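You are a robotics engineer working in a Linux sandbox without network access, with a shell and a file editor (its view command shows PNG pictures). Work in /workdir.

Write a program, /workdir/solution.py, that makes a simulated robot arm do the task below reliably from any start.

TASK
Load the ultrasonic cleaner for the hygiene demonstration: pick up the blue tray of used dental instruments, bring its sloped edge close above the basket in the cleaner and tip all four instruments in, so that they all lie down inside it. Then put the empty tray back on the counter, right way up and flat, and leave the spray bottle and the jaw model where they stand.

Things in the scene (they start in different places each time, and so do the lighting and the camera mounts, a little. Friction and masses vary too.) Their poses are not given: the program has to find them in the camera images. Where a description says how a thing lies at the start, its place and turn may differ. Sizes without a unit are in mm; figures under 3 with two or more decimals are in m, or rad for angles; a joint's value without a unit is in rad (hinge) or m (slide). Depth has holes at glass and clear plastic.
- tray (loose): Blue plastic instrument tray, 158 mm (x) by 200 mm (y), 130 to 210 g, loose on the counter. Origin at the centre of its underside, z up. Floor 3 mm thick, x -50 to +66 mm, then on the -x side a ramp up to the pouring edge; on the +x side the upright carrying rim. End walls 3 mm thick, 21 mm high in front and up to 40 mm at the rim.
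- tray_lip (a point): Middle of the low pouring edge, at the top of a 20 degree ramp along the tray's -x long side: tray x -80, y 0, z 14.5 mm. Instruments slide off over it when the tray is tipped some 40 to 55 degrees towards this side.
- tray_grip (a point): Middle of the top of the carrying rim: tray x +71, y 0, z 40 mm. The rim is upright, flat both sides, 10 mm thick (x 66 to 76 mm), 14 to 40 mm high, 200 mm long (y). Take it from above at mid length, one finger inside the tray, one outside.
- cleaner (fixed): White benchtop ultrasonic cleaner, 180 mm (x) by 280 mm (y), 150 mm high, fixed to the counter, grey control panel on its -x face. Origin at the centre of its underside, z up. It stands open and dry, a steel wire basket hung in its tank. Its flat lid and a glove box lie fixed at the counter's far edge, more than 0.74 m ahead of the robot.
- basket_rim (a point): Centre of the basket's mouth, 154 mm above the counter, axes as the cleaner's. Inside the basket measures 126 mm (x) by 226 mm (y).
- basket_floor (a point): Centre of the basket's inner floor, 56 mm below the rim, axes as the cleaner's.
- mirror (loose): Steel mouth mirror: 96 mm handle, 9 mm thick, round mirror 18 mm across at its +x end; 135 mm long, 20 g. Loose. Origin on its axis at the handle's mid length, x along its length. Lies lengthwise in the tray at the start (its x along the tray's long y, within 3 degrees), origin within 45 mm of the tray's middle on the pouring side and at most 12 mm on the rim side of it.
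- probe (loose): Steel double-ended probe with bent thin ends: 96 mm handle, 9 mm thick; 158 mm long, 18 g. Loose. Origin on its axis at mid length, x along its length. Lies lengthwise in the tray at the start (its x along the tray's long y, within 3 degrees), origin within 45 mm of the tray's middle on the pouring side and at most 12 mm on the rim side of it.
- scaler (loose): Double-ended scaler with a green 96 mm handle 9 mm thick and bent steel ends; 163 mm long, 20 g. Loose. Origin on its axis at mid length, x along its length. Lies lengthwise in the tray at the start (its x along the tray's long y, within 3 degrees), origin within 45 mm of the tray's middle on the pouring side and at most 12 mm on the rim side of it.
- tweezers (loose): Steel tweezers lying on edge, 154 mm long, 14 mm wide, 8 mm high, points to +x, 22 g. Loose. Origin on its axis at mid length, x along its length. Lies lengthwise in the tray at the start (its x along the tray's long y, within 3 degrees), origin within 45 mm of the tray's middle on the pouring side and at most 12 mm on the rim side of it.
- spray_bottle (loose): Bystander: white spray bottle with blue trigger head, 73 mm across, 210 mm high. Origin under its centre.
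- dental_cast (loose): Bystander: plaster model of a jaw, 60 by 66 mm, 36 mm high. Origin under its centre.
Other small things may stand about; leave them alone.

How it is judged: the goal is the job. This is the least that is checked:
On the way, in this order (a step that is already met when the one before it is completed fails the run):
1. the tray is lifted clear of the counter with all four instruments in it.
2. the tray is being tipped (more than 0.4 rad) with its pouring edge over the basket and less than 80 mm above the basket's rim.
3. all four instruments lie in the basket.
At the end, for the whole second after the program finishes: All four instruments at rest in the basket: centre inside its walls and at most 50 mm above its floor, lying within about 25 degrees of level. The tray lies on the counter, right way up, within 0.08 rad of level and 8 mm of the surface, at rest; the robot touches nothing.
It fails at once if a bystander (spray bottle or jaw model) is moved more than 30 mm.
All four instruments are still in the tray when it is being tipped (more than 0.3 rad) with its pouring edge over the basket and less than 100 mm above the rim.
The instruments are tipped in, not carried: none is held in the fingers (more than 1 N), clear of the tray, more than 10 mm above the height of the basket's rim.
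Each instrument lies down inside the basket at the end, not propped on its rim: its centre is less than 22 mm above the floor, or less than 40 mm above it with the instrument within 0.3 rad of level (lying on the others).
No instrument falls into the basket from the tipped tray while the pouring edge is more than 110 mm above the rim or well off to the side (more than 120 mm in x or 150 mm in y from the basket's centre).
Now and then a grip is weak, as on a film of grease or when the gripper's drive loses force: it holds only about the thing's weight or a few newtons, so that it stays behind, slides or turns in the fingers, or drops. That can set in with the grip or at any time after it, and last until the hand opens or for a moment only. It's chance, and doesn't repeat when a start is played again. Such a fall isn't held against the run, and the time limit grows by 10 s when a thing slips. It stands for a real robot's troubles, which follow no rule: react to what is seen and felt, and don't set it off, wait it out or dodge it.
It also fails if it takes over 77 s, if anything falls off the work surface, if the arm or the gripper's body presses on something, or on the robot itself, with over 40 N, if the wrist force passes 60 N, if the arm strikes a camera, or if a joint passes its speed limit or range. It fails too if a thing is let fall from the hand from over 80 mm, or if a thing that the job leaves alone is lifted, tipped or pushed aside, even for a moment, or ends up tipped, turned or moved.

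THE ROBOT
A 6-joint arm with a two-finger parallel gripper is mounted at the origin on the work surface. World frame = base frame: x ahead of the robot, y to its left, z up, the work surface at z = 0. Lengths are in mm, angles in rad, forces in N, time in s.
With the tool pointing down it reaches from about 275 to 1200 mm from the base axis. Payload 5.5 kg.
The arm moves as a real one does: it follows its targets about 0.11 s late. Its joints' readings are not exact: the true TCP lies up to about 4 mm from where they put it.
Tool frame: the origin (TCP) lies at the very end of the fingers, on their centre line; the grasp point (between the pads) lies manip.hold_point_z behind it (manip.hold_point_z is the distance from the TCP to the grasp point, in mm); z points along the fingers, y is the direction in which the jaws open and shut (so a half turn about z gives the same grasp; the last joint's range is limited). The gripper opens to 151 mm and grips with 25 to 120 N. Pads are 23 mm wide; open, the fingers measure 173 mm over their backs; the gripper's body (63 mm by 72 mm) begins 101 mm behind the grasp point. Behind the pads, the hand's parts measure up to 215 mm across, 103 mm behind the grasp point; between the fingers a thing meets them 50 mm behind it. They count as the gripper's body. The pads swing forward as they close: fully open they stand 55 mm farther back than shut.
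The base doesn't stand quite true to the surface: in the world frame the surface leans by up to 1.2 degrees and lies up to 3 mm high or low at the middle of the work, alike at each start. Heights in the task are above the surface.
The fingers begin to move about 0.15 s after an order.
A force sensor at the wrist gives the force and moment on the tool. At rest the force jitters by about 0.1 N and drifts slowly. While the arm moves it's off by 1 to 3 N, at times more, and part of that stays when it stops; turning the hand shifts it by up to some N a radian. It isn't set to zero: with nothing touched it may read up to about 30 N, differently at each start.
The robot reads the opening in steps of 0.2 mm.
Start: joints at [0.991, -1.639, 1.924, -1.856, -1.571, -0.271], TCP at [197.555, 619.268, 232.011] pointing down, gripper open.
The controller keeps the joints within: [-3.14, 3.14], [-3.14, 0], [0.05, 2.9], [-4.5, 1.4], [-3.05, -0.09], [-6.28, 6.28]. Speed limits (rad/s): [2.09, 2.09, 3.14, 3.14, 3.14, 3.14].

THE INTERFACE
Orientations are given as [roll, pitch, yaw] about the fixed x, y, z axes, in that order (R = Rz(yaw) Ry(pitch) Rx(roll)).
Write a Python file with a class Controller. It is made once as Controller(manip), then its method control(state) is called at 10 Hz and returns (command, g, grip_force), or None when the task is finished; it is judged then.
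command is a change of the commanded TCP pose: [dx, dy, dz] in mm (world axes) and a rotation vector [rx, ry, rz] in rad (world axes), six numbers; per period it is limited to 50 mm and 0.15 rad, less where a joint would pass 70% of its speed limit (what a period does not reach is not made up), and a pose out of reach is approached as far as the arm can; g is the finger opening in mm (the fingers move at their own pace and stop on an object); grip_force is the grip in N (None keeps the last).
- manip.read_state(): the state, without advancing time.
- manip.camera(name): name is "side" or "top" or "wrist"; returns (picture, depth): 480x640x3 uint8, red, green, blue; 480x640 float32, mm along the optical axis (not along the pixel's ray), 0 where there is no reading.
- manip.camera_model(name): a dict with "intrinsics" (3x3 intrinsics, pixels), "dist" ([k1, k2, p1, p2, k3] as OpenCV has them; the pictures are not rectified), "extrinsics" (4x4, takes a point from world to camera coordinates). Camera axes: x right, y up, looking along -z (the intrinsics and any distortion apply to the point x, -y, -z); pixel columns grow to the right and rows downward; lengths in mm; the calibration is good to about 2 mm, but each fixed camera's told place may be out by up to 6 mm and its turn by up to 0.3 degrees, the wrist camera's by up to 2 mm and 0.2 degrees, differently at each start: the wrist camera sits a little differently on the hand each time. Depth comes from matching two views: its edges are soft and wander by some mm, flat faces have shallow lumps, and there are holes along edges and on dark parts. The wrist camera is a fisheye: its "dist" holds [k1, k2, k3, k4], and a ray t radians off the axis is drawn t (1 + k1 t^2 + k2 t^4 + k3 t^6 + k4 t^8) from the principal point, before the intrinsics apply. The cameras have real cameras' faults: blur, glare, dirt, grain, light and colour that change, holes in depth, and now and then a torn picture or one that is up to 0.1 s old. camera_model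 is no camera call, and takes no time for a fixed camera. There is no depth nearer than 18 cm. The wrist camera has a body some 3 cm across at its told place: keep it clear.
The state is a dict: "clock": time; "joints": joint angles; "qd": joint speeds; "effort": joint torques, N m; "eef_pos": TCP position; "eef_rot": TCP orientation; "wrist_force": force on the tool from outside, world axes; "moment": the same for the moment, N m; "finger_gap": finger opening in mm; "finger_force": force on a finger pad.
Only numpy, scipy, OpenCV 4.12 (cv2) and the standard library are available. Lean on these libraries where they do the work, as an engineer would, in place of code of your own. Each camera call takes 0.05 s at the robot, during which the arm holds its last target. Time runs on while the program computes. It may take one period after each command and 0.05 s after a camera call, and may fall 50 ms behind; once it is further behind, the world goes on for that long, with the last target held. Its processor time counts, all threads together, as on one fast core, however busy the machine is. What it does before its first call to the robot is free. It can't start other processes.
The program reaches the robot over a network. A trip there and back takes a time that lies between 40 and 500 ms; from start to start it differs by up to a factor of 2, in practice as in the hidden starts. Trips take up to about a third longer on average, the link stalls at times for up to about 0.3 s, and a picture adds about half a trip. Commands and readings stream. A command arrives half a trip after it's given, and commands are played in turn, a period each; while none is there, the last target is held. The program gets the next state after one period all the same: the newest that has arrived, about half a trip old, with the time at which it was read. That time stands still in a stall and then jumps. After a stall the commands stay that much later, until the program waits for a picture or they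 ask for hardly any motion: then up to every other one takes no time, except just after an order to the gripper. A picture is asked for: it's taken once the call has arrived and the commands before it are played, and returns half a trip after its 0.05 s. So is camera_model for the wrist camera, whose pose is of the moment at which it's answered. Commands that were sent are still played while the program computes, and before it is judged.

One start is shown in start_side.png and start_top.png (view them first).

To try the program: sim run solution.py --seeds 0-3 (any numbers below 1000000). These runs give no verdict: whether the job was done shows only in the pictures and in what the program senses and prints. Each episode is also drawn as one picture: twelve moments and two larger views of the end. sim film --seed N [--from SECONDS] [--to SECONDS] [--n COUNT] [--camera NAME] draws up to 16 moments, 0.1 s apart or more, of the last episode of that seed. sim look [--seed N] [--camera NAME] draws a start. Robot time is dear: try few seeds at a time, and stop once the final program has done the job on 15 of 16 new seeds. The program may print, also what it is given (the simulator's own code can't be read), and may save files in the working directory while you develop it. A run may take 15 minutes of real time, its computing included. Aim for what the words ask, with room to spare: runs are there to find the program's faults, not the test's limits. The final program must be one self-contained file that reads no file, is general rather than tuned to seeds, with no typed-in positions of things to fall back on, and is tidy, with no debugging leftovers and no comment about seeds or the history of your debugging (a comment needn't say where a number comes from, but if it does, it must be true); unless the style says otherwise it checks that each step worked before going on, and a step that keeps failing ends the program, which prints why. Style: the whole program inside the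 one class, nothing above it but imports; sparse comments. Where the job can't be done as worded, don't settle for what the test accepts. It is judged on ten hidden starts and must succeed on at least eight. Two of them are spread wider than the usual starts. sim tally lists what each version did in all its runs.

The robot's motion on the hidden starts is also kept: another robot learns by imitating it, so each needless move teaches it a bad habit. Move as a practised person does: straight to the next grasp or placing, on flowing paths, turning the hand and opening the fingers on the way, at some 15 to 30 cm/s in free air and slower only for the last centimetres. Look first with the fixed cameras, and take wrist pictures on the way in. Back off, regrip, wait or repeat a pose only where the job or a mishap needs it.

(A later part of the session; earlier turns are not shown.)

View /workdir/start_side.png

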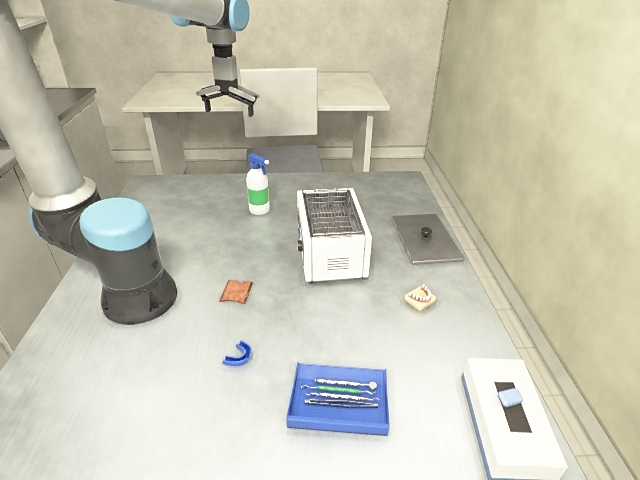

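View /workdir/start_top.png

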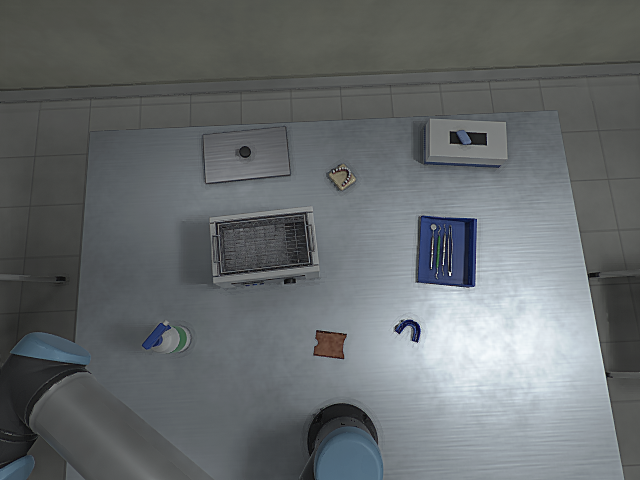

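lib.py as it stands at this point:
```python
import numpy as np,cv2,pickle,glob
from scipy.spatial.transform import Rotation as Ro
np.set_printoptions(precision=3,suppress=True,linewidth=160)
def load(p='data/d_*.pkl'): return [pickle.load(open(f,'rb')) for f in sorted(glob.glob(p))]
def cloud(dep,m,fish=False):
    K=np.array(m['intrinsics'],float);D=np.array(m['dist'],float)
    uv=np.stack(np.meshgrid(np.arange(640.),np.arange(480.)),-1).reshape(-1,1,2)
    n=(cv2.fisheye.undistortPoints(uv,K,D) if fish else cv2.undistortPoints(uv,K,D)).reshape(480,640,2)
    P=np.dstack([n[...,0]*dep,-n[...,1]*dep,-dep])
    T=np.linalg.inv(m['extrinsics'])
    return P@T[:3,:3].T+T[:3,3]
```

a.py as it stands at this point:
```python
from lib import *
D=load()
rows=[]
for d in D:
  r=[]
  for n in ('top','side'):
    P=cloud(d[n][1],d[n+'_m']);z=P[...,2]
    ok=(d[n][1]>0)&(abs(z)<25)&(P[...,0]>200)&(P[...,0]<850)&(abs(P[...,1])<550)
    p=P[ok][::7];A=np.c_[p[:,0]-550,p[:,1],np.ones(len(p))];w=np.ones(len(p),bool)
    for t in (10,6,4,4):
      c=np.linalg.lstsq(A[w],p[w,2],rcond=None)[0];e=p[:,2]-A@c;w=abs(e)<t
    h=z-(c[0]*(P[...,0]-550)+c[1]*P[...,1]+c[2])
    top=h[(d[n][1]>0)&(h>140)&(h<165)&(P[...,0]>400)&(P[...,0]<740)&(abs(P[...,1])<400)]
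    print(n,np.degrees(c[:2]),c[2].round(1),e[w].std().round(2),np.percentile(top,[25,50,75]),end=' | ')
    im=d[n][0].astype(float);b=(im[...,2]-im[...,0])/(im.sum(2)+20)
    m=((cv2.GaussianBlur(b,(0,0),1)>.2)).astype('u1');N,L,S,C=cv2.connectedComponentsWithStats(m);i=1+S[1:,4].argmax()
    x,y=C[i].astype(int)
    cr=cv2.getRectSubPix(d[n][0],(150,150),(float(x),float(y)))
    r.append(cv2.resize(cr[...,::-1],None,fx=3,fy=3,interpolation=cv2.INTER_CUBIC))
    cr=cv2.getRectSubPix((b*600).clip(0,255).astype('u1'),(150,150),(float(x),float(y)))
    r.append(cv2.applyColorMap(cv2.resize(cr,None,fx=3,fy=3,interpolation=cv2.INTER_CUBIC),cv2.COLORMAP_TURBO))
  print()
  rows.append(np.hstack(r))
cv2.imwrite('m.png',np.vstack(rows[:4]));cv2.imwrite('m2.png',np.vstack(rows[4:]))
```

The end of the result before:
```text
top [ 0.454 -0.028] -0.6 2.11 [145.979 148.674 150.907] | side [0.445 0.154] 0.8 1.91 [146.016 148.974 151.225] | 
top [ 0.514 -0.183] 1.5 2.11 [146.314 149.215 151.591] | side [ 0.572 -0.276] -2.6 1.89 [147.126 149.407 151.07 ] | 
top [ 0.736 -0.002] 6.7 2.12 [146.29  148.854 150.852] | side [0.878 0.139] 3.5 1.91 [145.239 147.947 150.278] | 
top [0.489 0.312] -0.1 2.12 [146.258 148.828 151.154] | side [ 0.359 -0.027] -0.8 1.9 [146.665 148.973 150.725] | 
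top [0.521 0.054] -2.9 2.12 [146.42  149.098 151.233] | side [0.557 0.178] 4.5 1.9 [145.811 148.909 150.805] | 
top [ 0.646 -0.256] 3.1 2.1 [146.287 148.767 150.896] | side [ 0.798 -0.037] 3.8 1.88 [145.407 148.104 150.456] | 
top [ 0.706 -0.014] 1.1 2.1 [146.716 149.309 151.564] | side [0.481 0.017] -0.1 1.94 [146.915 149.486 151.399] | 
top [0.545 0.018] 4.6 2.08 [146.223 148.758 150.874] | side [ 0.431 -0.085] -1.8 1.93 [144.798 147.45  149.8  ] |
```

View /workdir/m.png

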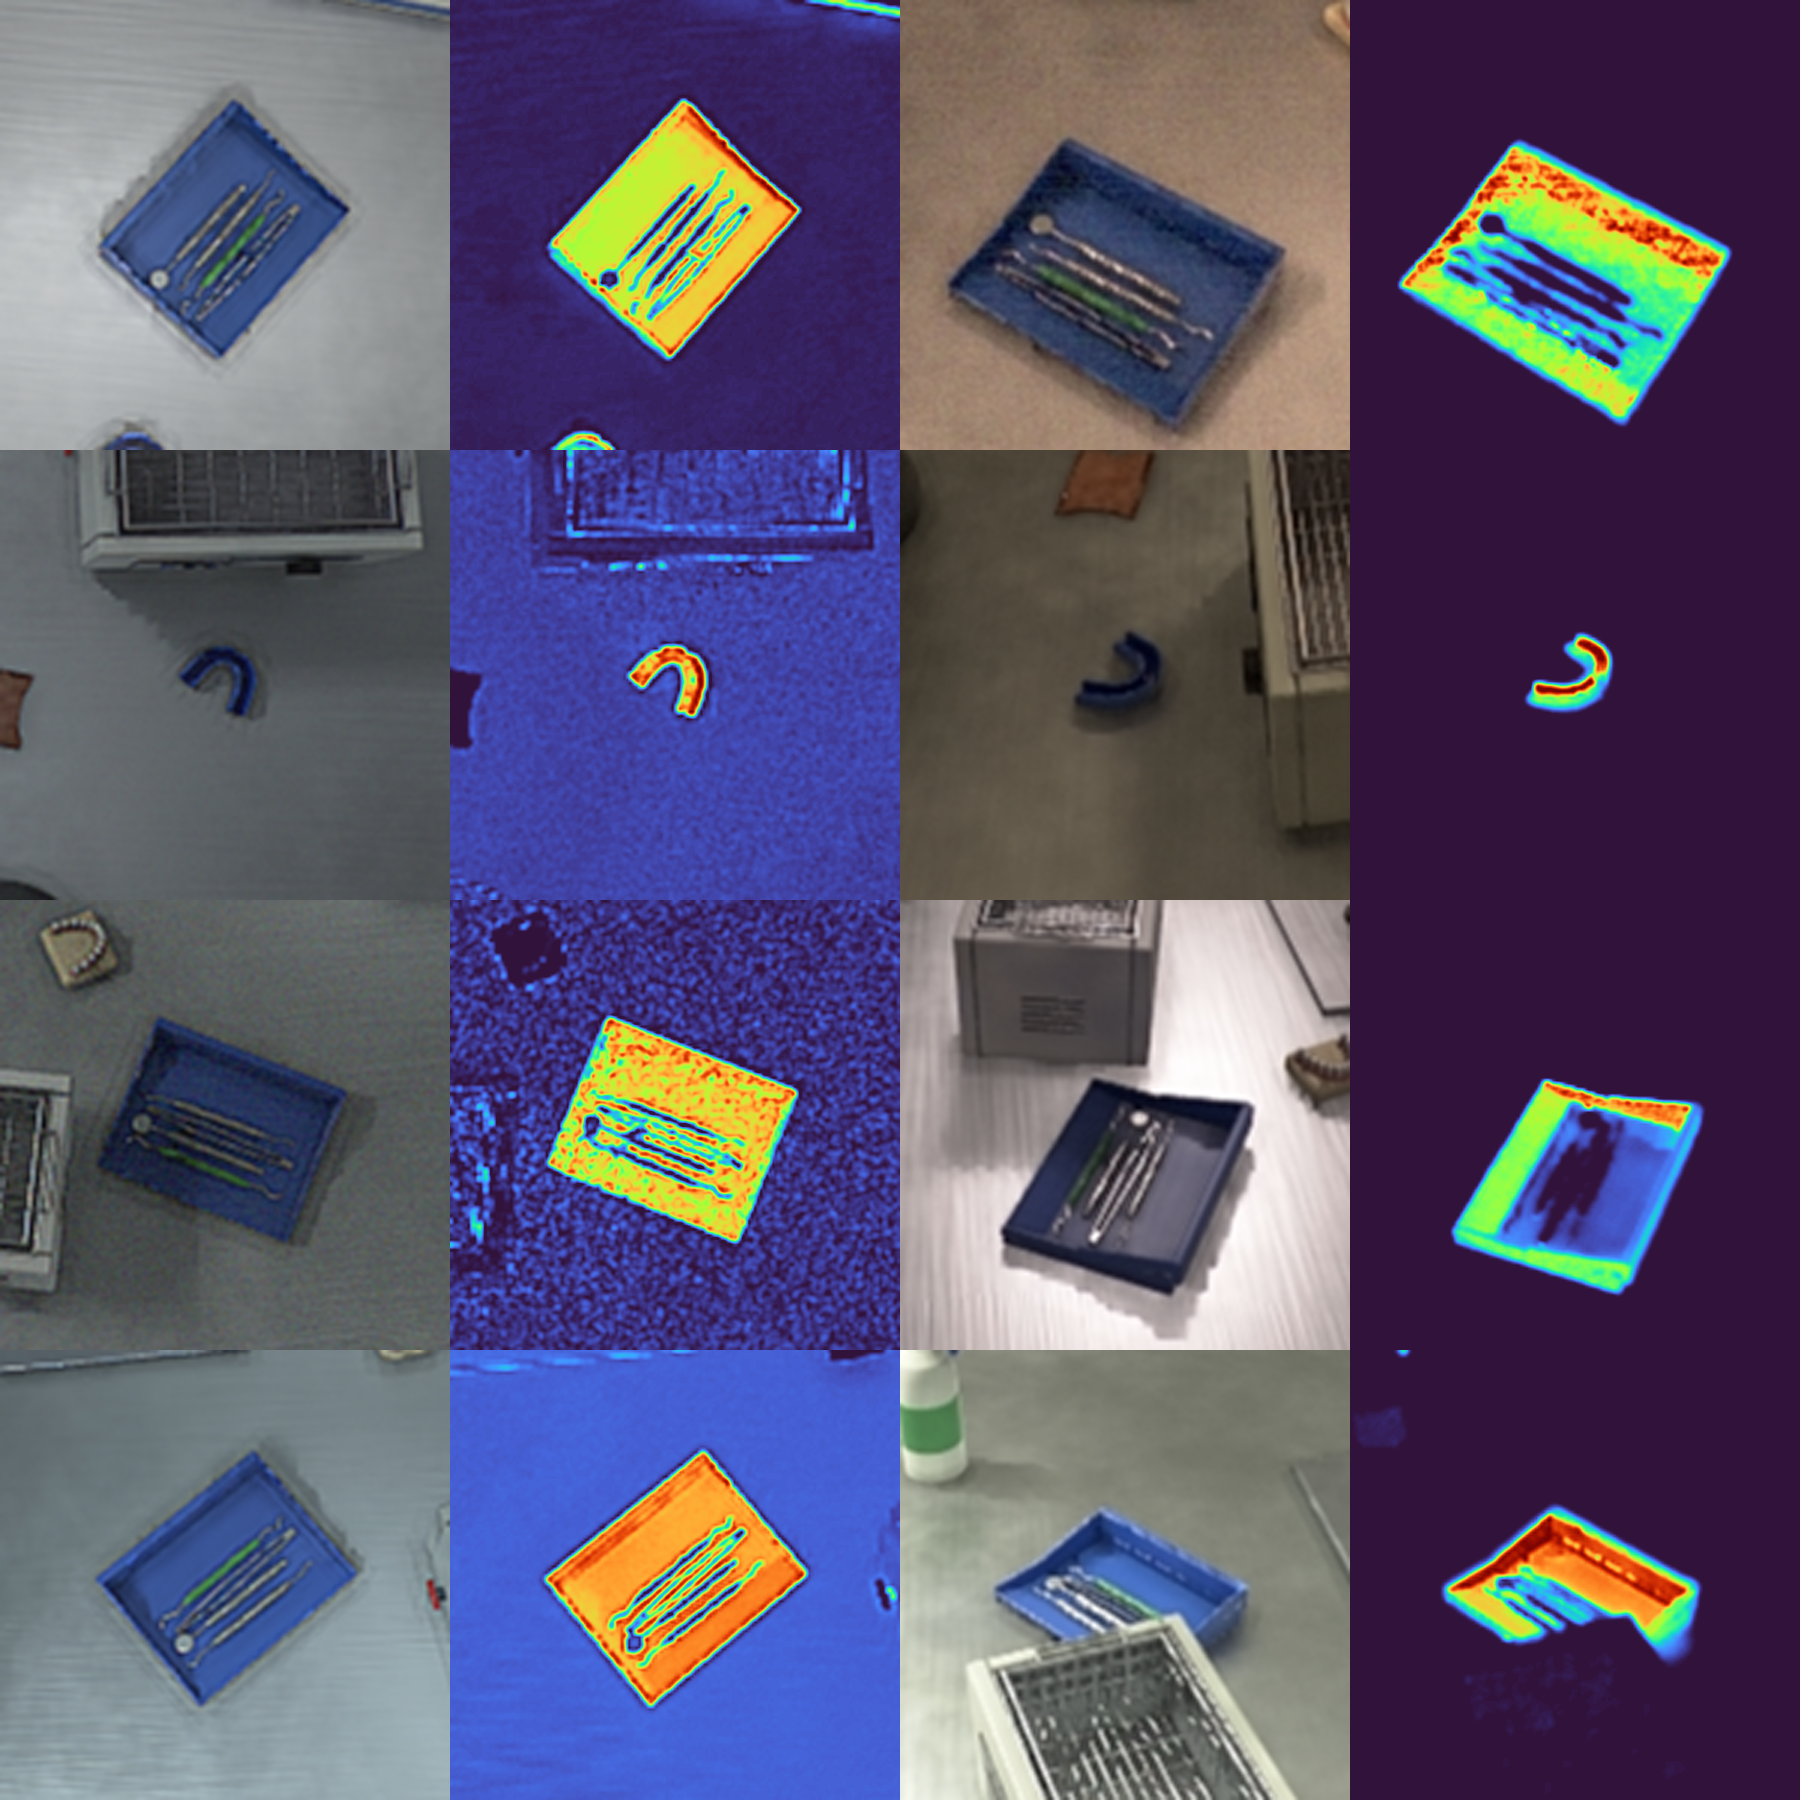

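```bash
cd /workdir; cat > a.py <<'E'
from lib import *
D=load()
def fk(q,d,a):
  T=np.eye(4);al=[np.pi/2,0,0,np.pi/2,-np.pi/2,0]
  for i in range(6):
    c,s,ca,sa=np.cos(q[i]),np.sin(q[i]),np.cos(al[i]),np.sin(al[i])
    T=T@np.array([[c,-s*ca,s*sa,a[i]*c],[s,c*ca,-c*sa,a[i]*s],[0,sa,ca,d[i]],[0,0,0,1]])
  return T
st=D[0]['st'];print(st['eef_pos'],Ro.from_euler('xyz',st['eef_rot']).as_matrix())
print(fk(st['joints'],[180.7,0,0,174.15,119.85,116.55],[0,-612.7,-571.55,0,0,0]))
print(fk(st['joints'],[127.3,0,0,163.9,115.7,92.2],[0,-612,-572.3,0,0,0]))
d=D[1];r=[]
for n,c in (('top',(260,230)),('side',(335,228))):
  im=d[n][0].astype(float);b=(im[...,2]-im[...,0])/(im.sum(2)+20)
  cr=cv2.getRectSubPix(d[n][0],(150,150),c)
  r.append(cv2.resize(cr[...,::-1],None,fx=3,fy=3,interpolation=cv2.INTER_CUBIC))
  cr=cv2.getRectSubPix((b*600+60).clip(0,255).astype('u1'),(150,150),c)
  r.append(cv2.applyColorMap(cv2.resize(cr,None,fx=3,fy=3,interpolation=cv2.INTER_CUBIC),cv2.COLORMAP_TURBO))
r2=[]
for n,c in (('top',(425,252)),('side',(330,320))):
  cr=cv2.getRectSubPix(d[n][0],(150,150),c)
  r2.append(cv2.resize(cr[...,::-1],None,fx=3,fy=3,interpolation=cv2.INTER_CUBIC))
  z=cloud(d[n][1],d[n+'_m'])[...,2]
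  cr=cv2.getRectSubPix(((z-120)*4).clip(0,255).astype('u1'),(150,150),c)
  r2.append(cv2.applyColorMap(cv2.resize(cr,None,fx=3,fy=3,interpolation=cv2.INTER_NEAREST),cv2.COLORMAP_TURBO))
cv2.imwrite('m.png',np.vstack([np.hstack(r),np.hstack(r2)]))
E
python3 a.py
```

View /workdir/m.png

```text
[197.533 619.258 231.989] [[ 0.304  0.953 -0.   ]
 [ 0.953 -0.304 -0.   ]
 [-0.    -0.    -1.   ]]
[[  -0.953    0.304    0.    -197.637]
 [   0.304    0.953    0.    -619.684]
 [  -0.       0.      -1.     514.446]
 [   0.       0.       0.       1.   ]]
[[  -0.953    0.304    0.    -204.359]
 [   0.304    0.953    0.    -611.239]
 [  -0.       0.      -1.     484.487]
 [   0.       0.       0.       1.   ]]
```

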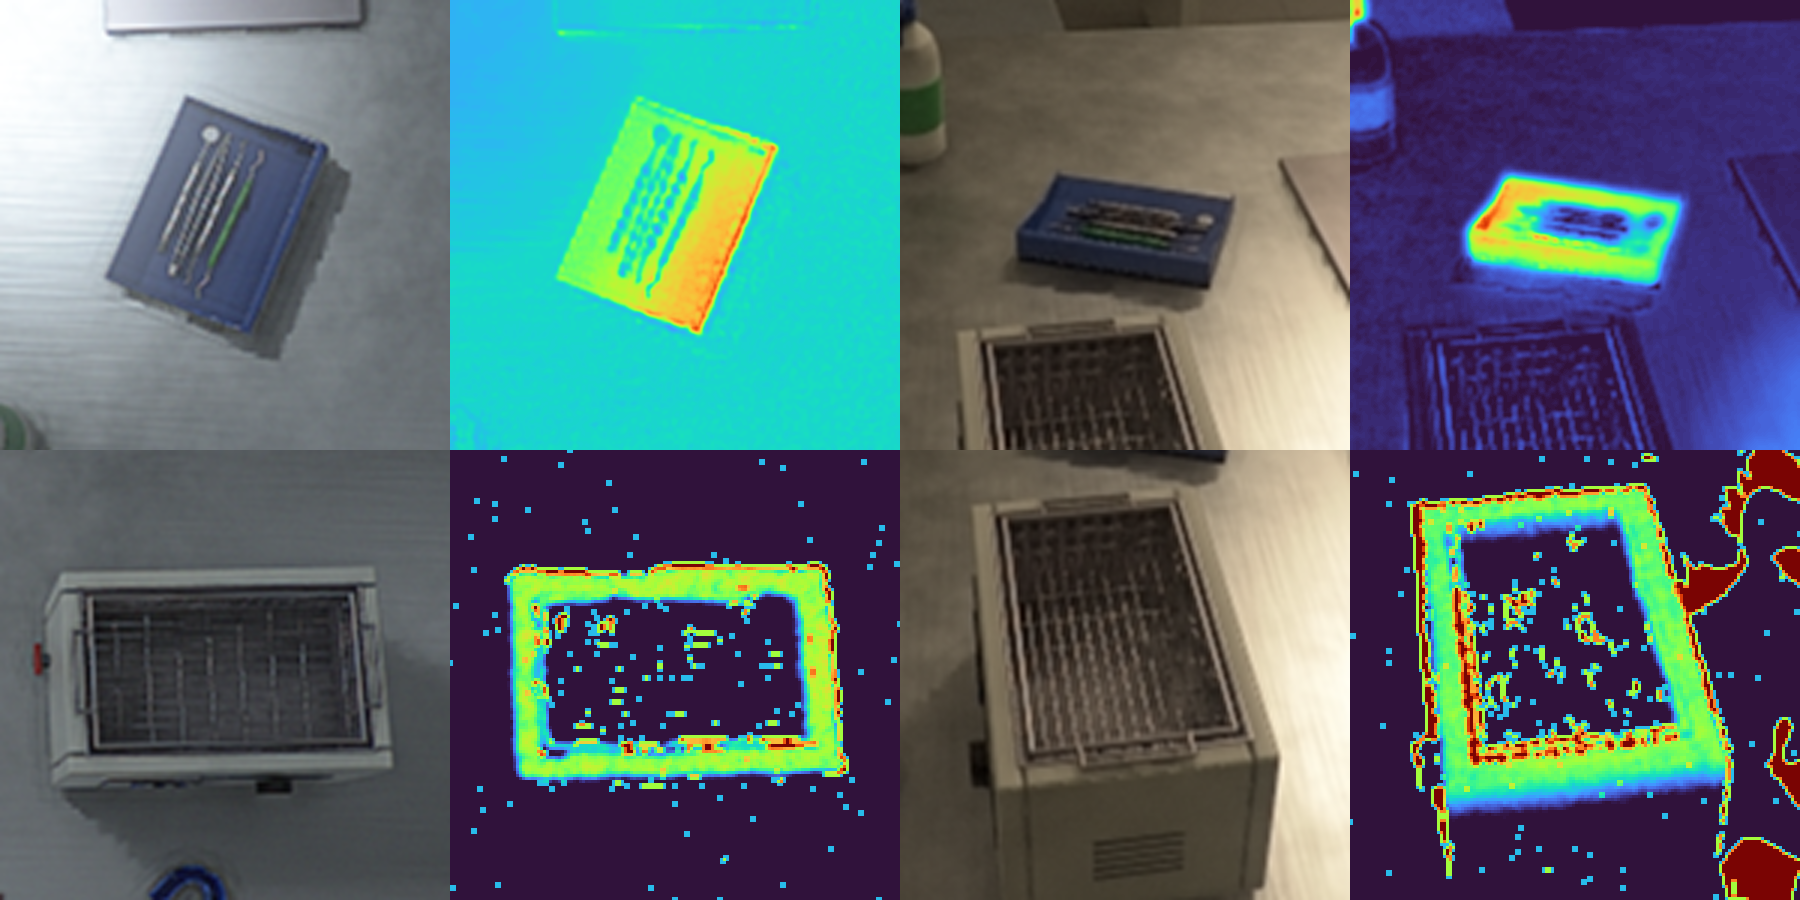

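```bash
cd /workdir; cat >> lib.py <<'E'
def fk(q):
  d=[180.7,0,0,174.15,119.85,116.55+282.4];a=[0,-612.7,-571.55,0,0,0]
  T=np.diag([-1.,-1,1,1]);al=[np.pi/2,0,0,np.pi/2,-np.pi/2,0]
  for i in range(6):
    c,s,ca,sa=np.cos(q[i]),np.sin(q[i]),np.cos(al[i]),np.sin(al[i])
    T=T@np.array([[c,-s*ca,s*sa,a[i]*c],[s,c*ca,-c*sa,a[i]*s],[0,sa,ca,d[i]],[0,0,0,1]])
  return T@np.array([[0,1,0,0],[-1,0,0,0],[0,0,1,0],[0,0,0,1.]])
def ik(p,R,q):
  from scipy.optimize import least_squares
  def f(q):
    T=fk(q);return np.r_[T[:3,3]-p,300*Ro.from_matrix(T[:3,:3]@R.T).as_rotvec()]
  r=least_squares(f,q);return r.x,np.abs(r.fun).max()
E
cat > a.py <<'E'
from lib import *
D=load()
for d in D:
  for n in ('top','side'):
    P=cloud(d[n][1],d[n+'_m']);h=P[...,2]
    m=((d[n][1]>0)&(h>140)&(h<165)&(P[...,0]>250)&(P[...,0]<800)&(abs(P[...,1])<600)).astype('u1')
    m=cv2.morphologyEx(m,cv2.MORPH_OPEN,np.ones((3,3)))
    N,L,S,C=cv2.connectedComponentsWithStats(m);i=1+S[1:,4].argmax()
    r=cv2.minAreaRect(P[L==i][:,:2].astype('f4'));print(np.r_[r[0],r[1],r[2]],end=' ')
  print()
for c in [(460,150),(500,150),(500,-150),(550,150),(550,-150),(620,200),(620,-200)]:
 for yaw in (0,.3,-.3,np.pi):
  q=np.array([0.3,-1.6,1.9,-1.85,-1.57,0]);Q=[]
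  for t in np.linspace(0,1.1,12):
    Rt=(Ro.from_euler('z',yaw)*Ro.from_euler('y',-t)).as_matrix()
    lip=np.r_[c,180]+25*np.array([np.cos(yaw),np.sin(yaw),0])
    p=lip+Rt@[151,0,-3];R=Rt@np.array([[0,1,0],[1,0,0],[0,0,-1.]])
    q,e=ik(p,R,q);Q.append(q)
  Q=np.array(Q);w=p-R[:,2]*399
  print(c,round(yaw,1),'r',np.hypot(*w[:2]).round(),q,'dq/dt',abs(np.diff(Q,axis=0)).max(0)*10,round(e,2))
E
python3 a.py
```

```text
[560.684 215.736 280.969 181.203  78.166] [560.57  215.783 291.608 176.976  79.099] 
[ 479.118 -215.964  182.964  280.922    2.626] [ 479.07  -212.054  178.345  281.243    2.256] 
[521.885 203.147 283.173 182.05   78.804] [521.413 205.302 295.554 177.687  79.01 ] 
[ 491.87  -201.685  180.213  279.008   12.308] [ 498.269 -215.235  181.556  284.853   12.515] 
[ 472.115 -214.987  277.317  180.337   83.942] [ 462.448 -309.905   96.711  177.276   85.508] 
[535.012 204.575 279.62  182.356  86.525] [538.648 211.117 305.134 177.165  85.892] 
[ 494.136 -172.269  278.529  181.741   82.676] [ 490.915 -169.45   281.871  178.908   82.326] 
[522.819 247.302 182.914 281.017   7.925] [586.901 236.86  296.363 105.884  80.879] 
(460, 150) 0 r 250.0 [-0.127 -2.227  2.736 -3.177 -1.458 -1.629] dq/dt [0.193 0.682 0.725 1.44  0.226 0.024] 0.0
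(460, 150) 0.3 r 224.0 [-0.555 -2.47   2.758 -2.77  -0.833 -2.052] dq/dt [1.401 1.279 0.767 0.899 1.532 0.422] 0.0
(460, 150) -0.3 r 310.0 [ 0.223 -2.008  2.656 -3.258 -2.032 -1.315] dq/dt [0.583 0.637 0.6   1.819 0.747 0.116] 0.0
(460, 150) 3.1 r 735.0 [-0.034 -1.378  1.7   -0.793 -1.601  1.556] dq/dt [0.113 0.944 0.724 0.807 0.076 0.117] 0.0
(500, 150) 0 r 284.0 [-0.104 -2.08   2.692 -3.28  -1.478 -1.618] dq/dt [0.132 0.661 0.723 1.626 0.163 0.021] 0.0
(500, 150) 0.3 r 263.0 [-0.442 -2.231  2.721 -3.028 -0.925 -1.965] dq/dt [0.964 0.679 0.804 0.993 1.154 0.149] 0.0
(500, 150) -0.3 r 339.0 [ 0.193 -1.916  2.613 -3.315 -2.006 -1.332] dq/dt [0.491 0.617 0.621 1.83  0.657 0.124] 0.0
(500, 150) 3.1 r 774.0 [-0.032 -1.315  1.622 -0.778 -1.599  1.556] dq/dt [0.087 0.859 0.768 0.907 0.067 0.09 ] 0.0
(500, -150) 0 r 284.0 [-1.219 -2.295  2.676 -2.547 -0.58  -2.461] dq/dt [1.245 0.84  0.716 0.83  1.463 0.819] 0.0
(500, -150) 0.3 r 339.0 [-1.271 -2.228  2.533 -1.874 -0.471 -3.143] dq/dt [1.087 0.642 0.579 1.907 1.219 1.996] 0.0
(500, -150) -0.3 r 263.0 [-1.008 -2.224  2.721 -3.049 -0.953 -1.941] dq/dt [0.926 0.679 0.804 1.018 1.109 0.142] 0.0
(500, -150) 3.1 r 774.0 [-0.422 -1.32   1.632 -0.821 -1.944  1.37 ] dq/dt [0.946 0.867 0.717 0.927 0.75  0.971] 0.0
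(550, 150) 0 r 327.0 [-0.085 -1.932  2.628 -3.366 -1.495 -1.609] dq/dt [0.09  0.641 0.735 1.742 0.118 0.025] 0.0
(550, 150) 0.3 r 311.0 [-0.356 -2.023  2.657 -3.204 -0.996 -1.907] dq/dt [0.69  0.657 0.787 1.443 0.899 0.139] 0.0
(550, 150) -0.3 r 378.0 [ 0.164 -1.811  2.552 -3.365 -1.981 -1.347] dq/dt [0.407 0.598 0.647 1.829 0.573 0.156] 0.0
(550, 150) 3.1 r 823.0 [-0.03  -1.237  1.518 -0.752 -1.597  1.557] dq/dt [0.065 0.803 0.815 1.045 0.059 0.068] 0.0
(550, -150) 0 r 327.0 [-1.038 -2.057  2.636 -2.934 -0.696 -2.227] dq/dt [0.934 0.651 0.764 0.911 1.249 0.232] 0.0
(550, -150) 0.3 r 378.0 [-1.123 -2.061  2.534 -2.326 -0.492 -2.824] dq/dt [0.929 0.619 0.63  0.72  1.227 1.091] 0.0
(550, -150) -0.3 r 311.0 [-0.832 -2.007  2.655 -3.256 -1.101 -1.832] dq/dt [0.572 0.656 0.779 1.534 0.742 0.112] 0.0
(550, -150) 3.1 r 823.0 [-0.396 -1.241  1.527 -0.79  -1.922  1.383] dq/dt [0.746 0.794 0.769 0.985 0.684 0.771] 0.0
(620, 200) 0 r 412.0 [ 0.07  -1.717  2.491 -3.444 -1.633 -1.539] dq/dt [0.057 0.614 0.759 1.807 0.083 0.03 ] 0.0
(620, 200) 0.3 r 392.0 [-0.14  -1.775  2.528 -3.382 -1.181 -1.781] dq/dt [0.364 0.636 0.795 1.749 0.525 0.164] 0.0
(620, 200) -0.3 r 464.0 [ 0.254 -1.635  2.412 -3.379 -2.059 -1.297] dq/dt [0.38  0.563 0.666 1.788 0.598 0.239] 0.0
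(620, 200) 3.1 r 902.0 [ 0.029 -1.108  1.334 -0.697 -1.545  1.584] dq/dt [0.047 0.779 0.86  1.246 0.053 0.049] 0.0
(620, -200) 0 r 412.0 [-0.942 -1.795  2.51  -3.142 -0.766 -2.129] dq/dt [0.664 0.624 0.764 1.476 1.023 0.213] 0.0
(620, -200) 0.3 r 464.0 [-1.024 -1.804  2.429 -2.643 -0.527 -2.635] dq/dt [0.715 0.583 0.657 0.782 1.176 0.406] 0.0
(620, -200) -0.3 r 392.0 [-0.78  -1.778  2.529 -3.372 -1.146 -1.803] dq/dt [0.394 0.636 0.795 1.74  0.571 0.175] 0.0
(620, -200) 3.1 r 902.0 [-0.418 -1.114  1.346 -0.741 -1.941  1.372] dq/dt [0.585 0.779 0.826 1.089 0.667 0.61 ] 0.0
```

```bash
cd /workdir; cat > solution.py <<'E'
from types import SimpleNamespace

import cv2
import numpy as np
from scipy.optimize import least_squares
from scipy.spatial.transform import Rotation


class Controller:
    """Tips a tray of dental instruments into the cleaner's basket and puts the tray back.

    Planning is done in the counter's frame. A hand pose is [x, y, z, yaw, tilt]: the TCP
    with the tray level, the heading of the tray's x axis, and the tip about the pouring edge.
    """

    DT = 0.1
    LIP = np.array([-80.0, 0.0, 14.5])
    GRIP = np.array([71.0, 0.0, 13.0])
    TRAY_CORNERS = np.array([[x, y, z] for y in (-100.0, 100.0) for x, z in
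                             ((-81, 12), (-81, 21), (66, 40), (76, 40), (76, 0), (-50, 0))])
    BASKET_RIM = 154.0
    OPENING = 46.0
    GRIP_FORCE = 50.0
    HOVER = 75.0
    POUR_TILT = 1.03
    WRIST_LENGTH = 400.0

    class Failed(Exception):
        pass

    def __init__(self, manip):
        cv2.setNumThreads(1)
        self.manip = manip
        self.state = None
        self.counter = np.eye(4)
        self.models = {}
        self.opening = self.OPENING
        self.script = self.run()

    def control(self, state):
        self.state = state
        try:
            return next(self.script, None)
        except self.Failed as why:
            print(f"Stopped: {why}")
            return None

    # ---- the job ----

    def run(self):
        self.survey()
        yield from self.pick()
        yield from self.pour()
        yield from self.put_back()

    def survey(self):
        views = [self.look("top"), self.look("side")]
        self.counter = self.fit_counter(np.vstack([v.points[v.valid] for v in views]))
        for view in views:
            self.to_counter(view)
        self.basket = self.find_cleaner(views)
        self.tray = self.find_tray(views)
        self.map_obstacles(views[0])
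        print('basket',self.basket,'tray',self.tray)

    def pick(self):
        self.take_bearings()
        above = self.grasp_pose() + [0, 0, self.HOVER, 0, 0]
        yield from self.follow(self.route(above, loaded=False))
        yield from self.hold(1)
        self.look("wrist")
        yield from self.follow(self.line(self.grasp_pose(), 120))
        self.opening = 0.0
        yield from self.hold(8)
        self.look("wrist")
        self.home = self.pose.copy()

    def pour(self):
        level = self.pour_pose()
        yield from self.follow(self.route(level, loaded=True))
        self.look("wrist")
        tipped = level + [0, 0, -18, 0, self.POUR_TILT]
        yield from self.follow(self.pose + np.outer(self.ease(2.6), tipped - self.pose))
        yield from self.hold(3)
        self.look("wrist"); self.look("side"); self.look("top")
        yield from self.follow(self.pose + np.outer(self.ease(1.6), level - self.pose))

    def put_back(self):
        yield from self.follow(self.route(self.home + [0, 0, 0, 0, 0], loaded=True))
        yield from self.hold(3)
        self.opening = self.OPENING
        yield from self.hold(6)
        yield from self.follow(self.line(self.pose + [0, 0, self.HOVER, 0, 0], 200))
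        self.look("wrist"); self.look("side"); self.look("top")

    # ---- planning ----

    def grasp_pose(self):
        x, y, z, yaw = self.tray
        return np.r_[[x, y, z] + self.turn(yaw) @ self.GRIP, self.nearest(yaw), 0.0]

    def pour_pose(self):
        """Level tray, lip over the basket, from the side that needs less turning and leaves the wrist room."""
        options = []
        for yaw in (self.basket[2], self.basket[2] + np.pi):
            lip = np.r_[self.basket[:2], self.BASKET_RIM + 40] + self.turn(yaw) @ [22, 0, 0]
            pose = np.r_[lip + self.turn(yaw) @ (self.GRIP - self.LIP), self.nearest(yaw), 0.0]
            tcp, rot = self.tool_pose(pose + [0, 0, 0, 0, self.POUR_TILT])
            cramped = np.hypot(*(tcp - self.WRIST_LENGTH * rot[:, 2])[:2]) < 280
            options.append((cramped, abs(pose[3] - self.pose[3]), pose))
        return min(options, key=lambda option: option[:2])[2]

    def nearest(self, yaw):
        return self.pose[3] + self.wrap(yaw - self.pose[3])

    def take_bearings(self):
        """Restart the commanded pose from the measured one and pick the nearer of the two grasps."""
        self.sent = self.measured()
        tcp = self.apply(np.linalg.inv(self.counter), self.sent[0])
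        heading = np.arctan2(self.sent[1][1, 1], self.sent[1][0, 1])
        side = 1.0 if np.cos(heading - self.tray[3]) > 0 else -1.0
        self.tool_in_tray = np.array([[0, side, 0], [side, 0, 0], [0, 0, -1.0]])
        self.pose = np.r_[tcp, heading + (0 if side > 0 else np.pi), 0.0]

    def measured(self):
        return np.array(self.state["eef_pos"]), Rotation.from_euler("xyz", self.state["eef_rot"]).as_matrix()

    def tool_pose(self, pose):
        level = self.turn(pose[3])
        tipped = level @ Rotation.from_rotvec([0, -pose[4], 0]).as_matrix()
        tcp = pose[:3] + (tipped - level) @ (self.GRIP - self.LIP)
        return self.apply(self.counter, tcp), self.counter[:3, :3] @ tipped @ self.tool_in_tray

    def ease(self, duration, ramp=0.6):
        """Progress from 0 to 1, one value a period, with smooth ramps at both ends."""
        steps = max(2, int(np.ceil(duration / self.DT)))
        t = (np.arange(steps) + 0.5) * self.DT
        ramp = min(ramp, steps * self.DT / 2)
        speed = np.sin(np.pi / 2 * np.minimum(np.minimum(t, t[::-1]) / ramp, 1)) ** 2
        return np.cumsum(speed) / speed.sum()

    def line(self, goal, speed):
        length = np.linalg.norm(goal[:3] - self.pose[:3])
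        return self.pose + np.outer(self.ease(length / speed + 0.4, 0.4), goal - self.pose)

    def route(self, goal, loaded):
        """One arc to the goal: the rise and the descent overlap the traverse as far as obstacles allow."""
        start, span = self.pose, goal - self.pose
        progress = self.ease(max(np.hypot(*span[:2]) / 270, abs(span[3]) / 1.15) + 0.6)
        path = start + np.outer(progress, span)
        need = np.array([self.clear_height(pose, loaded) for pose in path])
        sweep = np.hypot(*span[:2]) + 180 * abs(span[3])
        under_way = (progress * sweep > 3) & ((1 - progress) * sweep > 3)
        top = max(start[2], goal[2], need[under_way].max(initial=0))
        rise, fall = (self.ease((top - z) / 210 + 0.5, 0.5) for z in (start[2], goal[2]))
        for extra in range(60):
            for lead in range(extra + 1):
                steps = len(path) + extra
                if steps < max(len(rise), len(fall)):
                    break
                z = (start[2] + (top - start[2]) * np.pad(rise, (0, steps - len(rise)), "edge")
                     - (top - goal[2]) * np.pad(fall, (steps - len(fall), 0)))
                if np.all(z[lead:lead + len(path)][under_way] >= need[under_way] - 1):
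                    path = np.vstack([np.tile(start, (lead, 1)), path, np.tile(goal, (extra - lead, 1))])
                    path[:, 2] = z
                    return path
        raise self.Failed("no clear route")

    def clear_height(self, pose, loaded):
        local = (self.obstacles[:, :2] - pose[:2]) @ self.turn(pose[3])[:2, :2]
        if loaded:
            under = (local[:, 0] > -175) & (local[:, 0] < 40) & (abs(local[:, 1]) < 125)
            return self.GRIP[2] + 22 + self.obstacles[under, 2].max(initial=0)
        return 40 + self.obstacles[np.hypot(*local.T) < 90, 2].max(initial=40)

    # ---- motion ----

    def command(self, pose):
        tcp, rot = self.tool_pose(pose)
        step = np.r_[tcp - self.sent[0], Rotation.from_matrix(rot @ self.sent[1].T).as_rotvec()]
        self.pose, self.sent = pose, (tcp, rot)
        return step, self.opening, self.GRIP_FORCE

    def follow(self, path):
        for pose in path:
            yield self.command(pose)

    def hold(self, periods):
        for _ in range(periods):
            yield self.command(self.pose)

    # ---- perception ----

    def look(self, name):
        picture, depth = self.manip.camera(name)
        model = self.manip.camera_model(name)
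        if name not in self.models:
            grid = np.dstack(np.meshgrid(np.arange(0.5, 640, 2), np.arange(0.5, 480, 2)))
            undistort = cv2.fisheye.undistortPoints if name == "wrist" else cv2.undistortPoints
            flat = undistort(grid.reshape(-1, 1, 2), np.array(model["intrinsics"], float),
                             np.array(model["dist"], float)).reshape(240, 320, 2)
            self.models[name] = np.dstack([flat[..., 0], -flat[..., 1], -np.ones((240, 320))])
        blocks = depth.reshape(240, 2, 320, 2).transpose(1, 3, 0, 2).reshape(4, 240, 320)
        count = (blocks > 0).sum(0)
        colour = cv2.resize(cv2.GaussianBlur(picture.astype(np.float32), (0, 0), 0.8), (320, 240),
                            interpolation=cv2.INTER_AREA)
        view = SimpleNamespace(rays=self.models[name], depth=blocks.sum(0) / np.maximum(count, 1),
                               valid=count >= 3, camera=np.linalg.inv(model["extrinsics"]),
                               blue=np.log((colour[..., 2] + 8) / (colour[..., 0] + 8)))
        view.points = self.apply(view.camera, view.rays * view.depth[..., None])
        return view

    def to_counter(self, view):
        """Express a view in the counter's frame and its blueness against the counter's own colour."""
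        inverse = np.linalg.inv(self.counter)
        view.camera = inverse @ view.camera
        view.points = self.apply(inverse, view.points)
        view.bare = view.valid & (abs(view.points[..., 2]) < 8) & self.in_reach(view.points)
        view.blue -= np.percentile(view.blue[view.bare], 35) if view.bare.any() else 0
        return view

    @staticmethod
    def in_reach(points):
        x, y = points[..., 0], points[..., 1]
        return (x > 100) & (x < 950) & (abs(y) < 700) & (np.hypot(x, y) > 220)

    def fit_counter(self, points):
        points = points[self.in_reach(points) & (abs(points[:, 2]) < 30)][::8]
        a, b, c = self.fit_plane(points)
        frame = np.eye(4)
        frame[:3, :3] = Rotation.from_rotvec([b, -a, 0]).as_matrix()
        frame[2, 3] = c
        return frame

    @staticmethod
    def fit_plane(points):
        """Coefficients of z = a x + b y + c, with outliers trimmed."""
        design = np.c_[points[:, :2], np.ones(len(points))]
        keep = np.ones(len(points), bool)
        for _ in range(5):
            plane = np.linalg.lstsq(design[keep], points[keep, 2], rcond=None)[0]
            error = abs(points[:, 2] - design @ plane)
            keep = error <= 2.5 * np.median(error)
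        return plane

    @staticmethod
    def largest_cluster(points, cell):
        """Mask of the points that form the largest patch seen from above."""
        index = ((points[:, :2] - points[:, :2].min(0)) / cell).astype(int)
        grid = np.zeros(index.max(0) + 1, np.uint8)
        grid[tuple(index.T)] = 1
        _, labels, stats, _ = cv2.connectedComponentsWithStats(grid)
        return labels[tuple(index.T)] == 1 + stats[1:, cv2.CC_STAT_AREA].argmax()

    @staticmethod
    def rectangle(points):
        """Centre, heading of the short side, and the two side lengths."""
        centre, size, angle = cv2.minAreaRect(points[:, :2].astype(np.float32))
        return np.r_[centre, np.radians(angle + (90 if size[0] > size[1] else 0))], sorted(size)

    def find_cleaner(self, views):
        points = np.vstack([v.points[v.valid & self.in_reach(v.points)] for v in views])
        points = points[abs(points[:, 2] - 151) < 8]
        points = points[self.largest_cluster(points, 8)]

        def off_ring(pose):
            local = abs((points[:, :2] - pose[:2]) @ self.turn(pose[2])[:2, :2])
            return np.maximum(local[:, 0] - 77, local[:, 1] - 127)

        guess, size = self.rectangle(points)
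        fit = least_squares(off_ring, guess, loss="soft_l1", f_scale=10, x_scale=[1, 1, 0.01], xtol=1e-4)
        print('cleaner',guess,size,fit.x,np.mean(abs(fit.fun)<16))
        return fit.x

    def find_tray(self, views):
        top = views[0]
        mask = self.tray_mask(top)
        points = self.on_level(top, 15)[mask]
        guess, size = self.rectangle(points)
        seen = np.vstack([v.points[v.valid & (v.blue > 0.12)] for v in views])
        local = (seen - [*guess[:2], 0]) @ self.turn(guess[2])
        local = local[(abs(local[:, 1]) < 80) & (local[:, 2] < 55)]
        heights = [np.percentile(local[abs(local[:, 0] - x) < 18, 2], 85) for x in (-72, 72)]
        yaw = guess[2] + (np.pi if heights[0] > heights[1] else 0)
        pose, share = self.fit_outline(top, mask, np.r_[guess[:2], 0, yaw])
        print('tray',guess,np.round(size),np.round(heights),pose,share)
        return pose

    @staticmethod
    def on_level(view, height):
        rays = view.rays @ view.camera[:3, :3].T
        return view.camera[:3, 3] + rays * ((height - view.camera[2, 3]) / np.minimum(rays[..., 2:], -1e-3))

    def tray_mask(self, view):
        low = ~view.valid | (abs(view.points[..., 2] - 20) < 35)
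        mask = (view.blue > 0.16) & low & self.in_reach(self.on_level(view, 15))
        mask = cv2.morphologyEx(mask.astype(np.uint8), cv2.MORPH_OPEN, np.ones((2, 2)))
        _, labels, stats, _ = cv2.connectedComponentsWithStats(mask)
        return labels == 1 + stats[1:, cv2.CC_STAT_AREA].argmax()

    def fit_outline(self, view, mask, guess):
        """Tray pose [x, y, z, yaw] whose silhouette matches the mask, and the share of the outline that agrees."""
        contours, _ = cv2.findContours(mask.astype(np.uint8), cv2.RETR_EXTERNAL, cv2.CHAIN_APPROX_NONE)
        column, row = np.vstack(contours)[:, 0].T
        outline = view.rays[row, column, :2]
        inverse = np.linalg.inv(view.camera)
        distance = np.linalg.norm(view.camera[:3, 3] - guess[:3])

        def off_hull(pose):
            corners = self.apply(inverse, self.TRAY_CORNERS @ self.turn(pose[2]).T + [*pose[:2], guess[2]])
            corners = corners[:, :2] / -corners[:, 2:]
            hull = corners[cv2.convexHull(corners.astype(np.float32), returnPoints=False)[:, 0]]
            edges = np.roll(hull, -1, 0) - hull
            normals = edges[:, ::-1] * [1, -1] / np.linalg.norm(edges, axis=1, keepdims=True)
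            return distance * (outline @ normals.T - (hull * normals).sum(1)).max(1)

        fit = least_squares(off_hull, guess[[0, 1, 3]], loss="cauchy", f_scale=3, x_scale=[1, 1, 0.01], xtol=1e-4)
        return np.r_[fit.x[:2], guess[2], fit.x[2]], np.mean(abs(fit.fun) < 6)

    def map_obstacles(self, view):
        points = view.points[view.valid & self.in_reach(view.points)]
        local = (points - self.tray[:3]) @ self.turn(self.tray[3])
        on_tray = (abs(local[:, 0]) < 95) & (abs(local[:, 1]) < 115) & (local[:, 2] < 55)
        self.obstacles = points[~on_tray & (points[:, 2] > 12) & (points[:, 2] < 240)]

    # ---- geometry ----

    @staticmethod
    def turn(yaw):
        c, s = np.cos(yaw), np.sin(yaw)
        return np.array([[c, -s, 0], [s, c, 0], [0, 0, 1.0]])

    @staticmethod
    def apply(frame, points):
        return points @ frame[:3, :3].T + frame[:3, 3]

    @staticmethod
    def wrap(angle):
        return (angle + np.pi) % (2 * np.pi) - np.pi
E
cat > off.py <<'E'
from lib import *
import time,solution
class M:
  def __init__(s,d): s.d=d
  def camera(s,n): return s.d[n]
  def camera_model(s,n): return s.d[n+'_m']
for d in load():
  c=solution.Controller(M(d));t=time.process_time();c.control(d['st']);print('t',time.process_time()-t,len(c.obstacles),c.obstacles[:,2].max());print()
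E
python3 off.py
cat > logwrap.txt <<'E'


import pickle, time
class _M:
    def __init__(s,m,o): s.m=m; s.o=o; s.hold_point_z=m.hold_point_z
    def camera(s,n):
        r=s.m.camera(n); s.o.pics.append(dict(name=n,pic=r[0],dep=r[1],st=s.m.read_state(),pose=getattr(s.o,'pose',None),k=len(s.o.log),tool=getattr(s.o,'tool_in_tray',None))); return r
    def camera_model(s,n):
        r=s.m.camera_model(n)
        if s.o.pics and s.o.pics[-1]['name']==n: s.o.pics[-1]['model']=r
        return r
    def read_state(s): return s.m.read_state()
_Base=Controller
class Controller(_Base):
    def __init__(s,m):
        s.log=[];s.pics=[]
        super().__init__(_M(m,s))
    def control(s,st):
        try: r=super().control(st)
        except Exception:
            import traceback; print(traceback.format_exc()); r=None
        s.log.append((st,r,getattr(s,'pose',None),getattr(s,'sent',None)))
        if r is None:
            f='/workdir/data/r_%d.pkl'%time.time_ns()
            pickle.dump(dict(log=s.log,pics=s.pics,counter=s.counter,basket=getattr(s,'basket',None),tray=getattr(s,'tray',None)),open(f,'wb'));print(f)
        return r
E
```

```text
cleaner [560.839 213.145   2.934] [177.0238037109375, 281.1620788574219] [560.038 210.833   2.935] 0.9923761118170267
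tray [ 506.991 -291.986    0.889] [159. 210.] [14. 35.] [ 506.976 -288.192    0.       0.891] 0.9666666666666667
basket [560.038 210.833   2.935] tray [ 506.976 -288.192    0.       0.891]
t 0.07089483700000021 3585 211.2357723632517

cleaner [ 479.579 -212.518    0.03 ] [178.33018493652344, 282.91217041015625] [ 477.77  -214.184    0.044] 0.990602975724354
tray [560.144 239.955   1.208] [152. 204.] [36. 13.] [563.008 243.162   0.      4.346] 0.31976744186046513
basket [ 477.77  -214.184    0.044] tray [563.008 243.162   0.      4.346]
t 0.05783441200000006 3929 214.68124271689965

cleaner [523.242 201.509   2.933] [176.0128173828125, 279.4533996582031] [521.892 199.764   2.939] 0.9924717691342535
tray [ 546.307 -102.863    2.651] [169. 206.] [37. 13.] [ 545.634 -101.887    0.       5.793] 1.0
basket [521.892 199.764   2.939] tray [ 545.634 -101.887    0.       5.793]
t 0.05713954200000004 3833 212.29712615805906

cleaner [ 496.094 -210.27     0.218] [180.65289306640625, 293.2749328613281] [ 495.07  -212.99     0.224] 0.9326383319967922
tray [515.609 146.126   0.665] [167. 205.] [12. 34.] [514.484 146.566   0.      0.671] 1.0
basket [ 495.07  -212.99     0.224] tray [514.484 146.566   0.      0.671]
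t 0.05832565300000003 3832 214.38738223063905

cleaner [ 472.931 -217.598    3.045] [177.3692626953125, 280.15203857421875] [ 471.854 -219.065    3.04 ] 0.9901960784313726
tray [505.841 147.971   0.851] [166. 205.] [15. 35.] [504.687 148.785   0.      0.858] 0.98989898989899
basket [ 471.854 -219.065    3.04 ] tray [504.687 148.785   0.      0.858]
t 0.05490928099999981 3483 239.05006600830924

cleaner [537.038 201.592   3.074] [181.19491577148438, 281.2399597167969] [534.625 199.731   3.089] 0.9892344497607656
tray [ 630.6   -106.842    0.452] [157. 209.] [37. 13.] [ 629.753 -105.168    0.       3.586] 0.8076923076923077
basket [534.625 199.731   3.089] tray [ 629.753 -105.168    0.       3.586]
t 0.05705449200000001 3642 212.4905923661116

cleaner [ 495.077 -167.921    3.008] [179.746826171875, 284.9775390625] [ 493.851 -171.536    3.006] 0.9965899403239556
tray [416.957 314.751   1.399] [157. 205.] [35. 12.] [415.201 315.78    0.      4.542] 0.7758620689655172
basket [ 493.851 -171.536    3.006] tray [415.201 315.78    0.      4.542]
t 0.0574697420000001 3921 235.4426309682087

cleaner [523.487 245.034   0.141] [178.35012817382812, 280.1720275878906] [521.358 242.637   0.137] 0.9972489683631361
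tray [ 594.801 -137.723    0.42 ] [157. 207.] [37. 12.] [ 591.992 -136.727    0.       3.575] 0.9207920792079208
basket [521.358 242.637   0.137] tray [ 591.992 -136.727    0.       3.575]
t 0.059281213 4141 213.69939131687758
```

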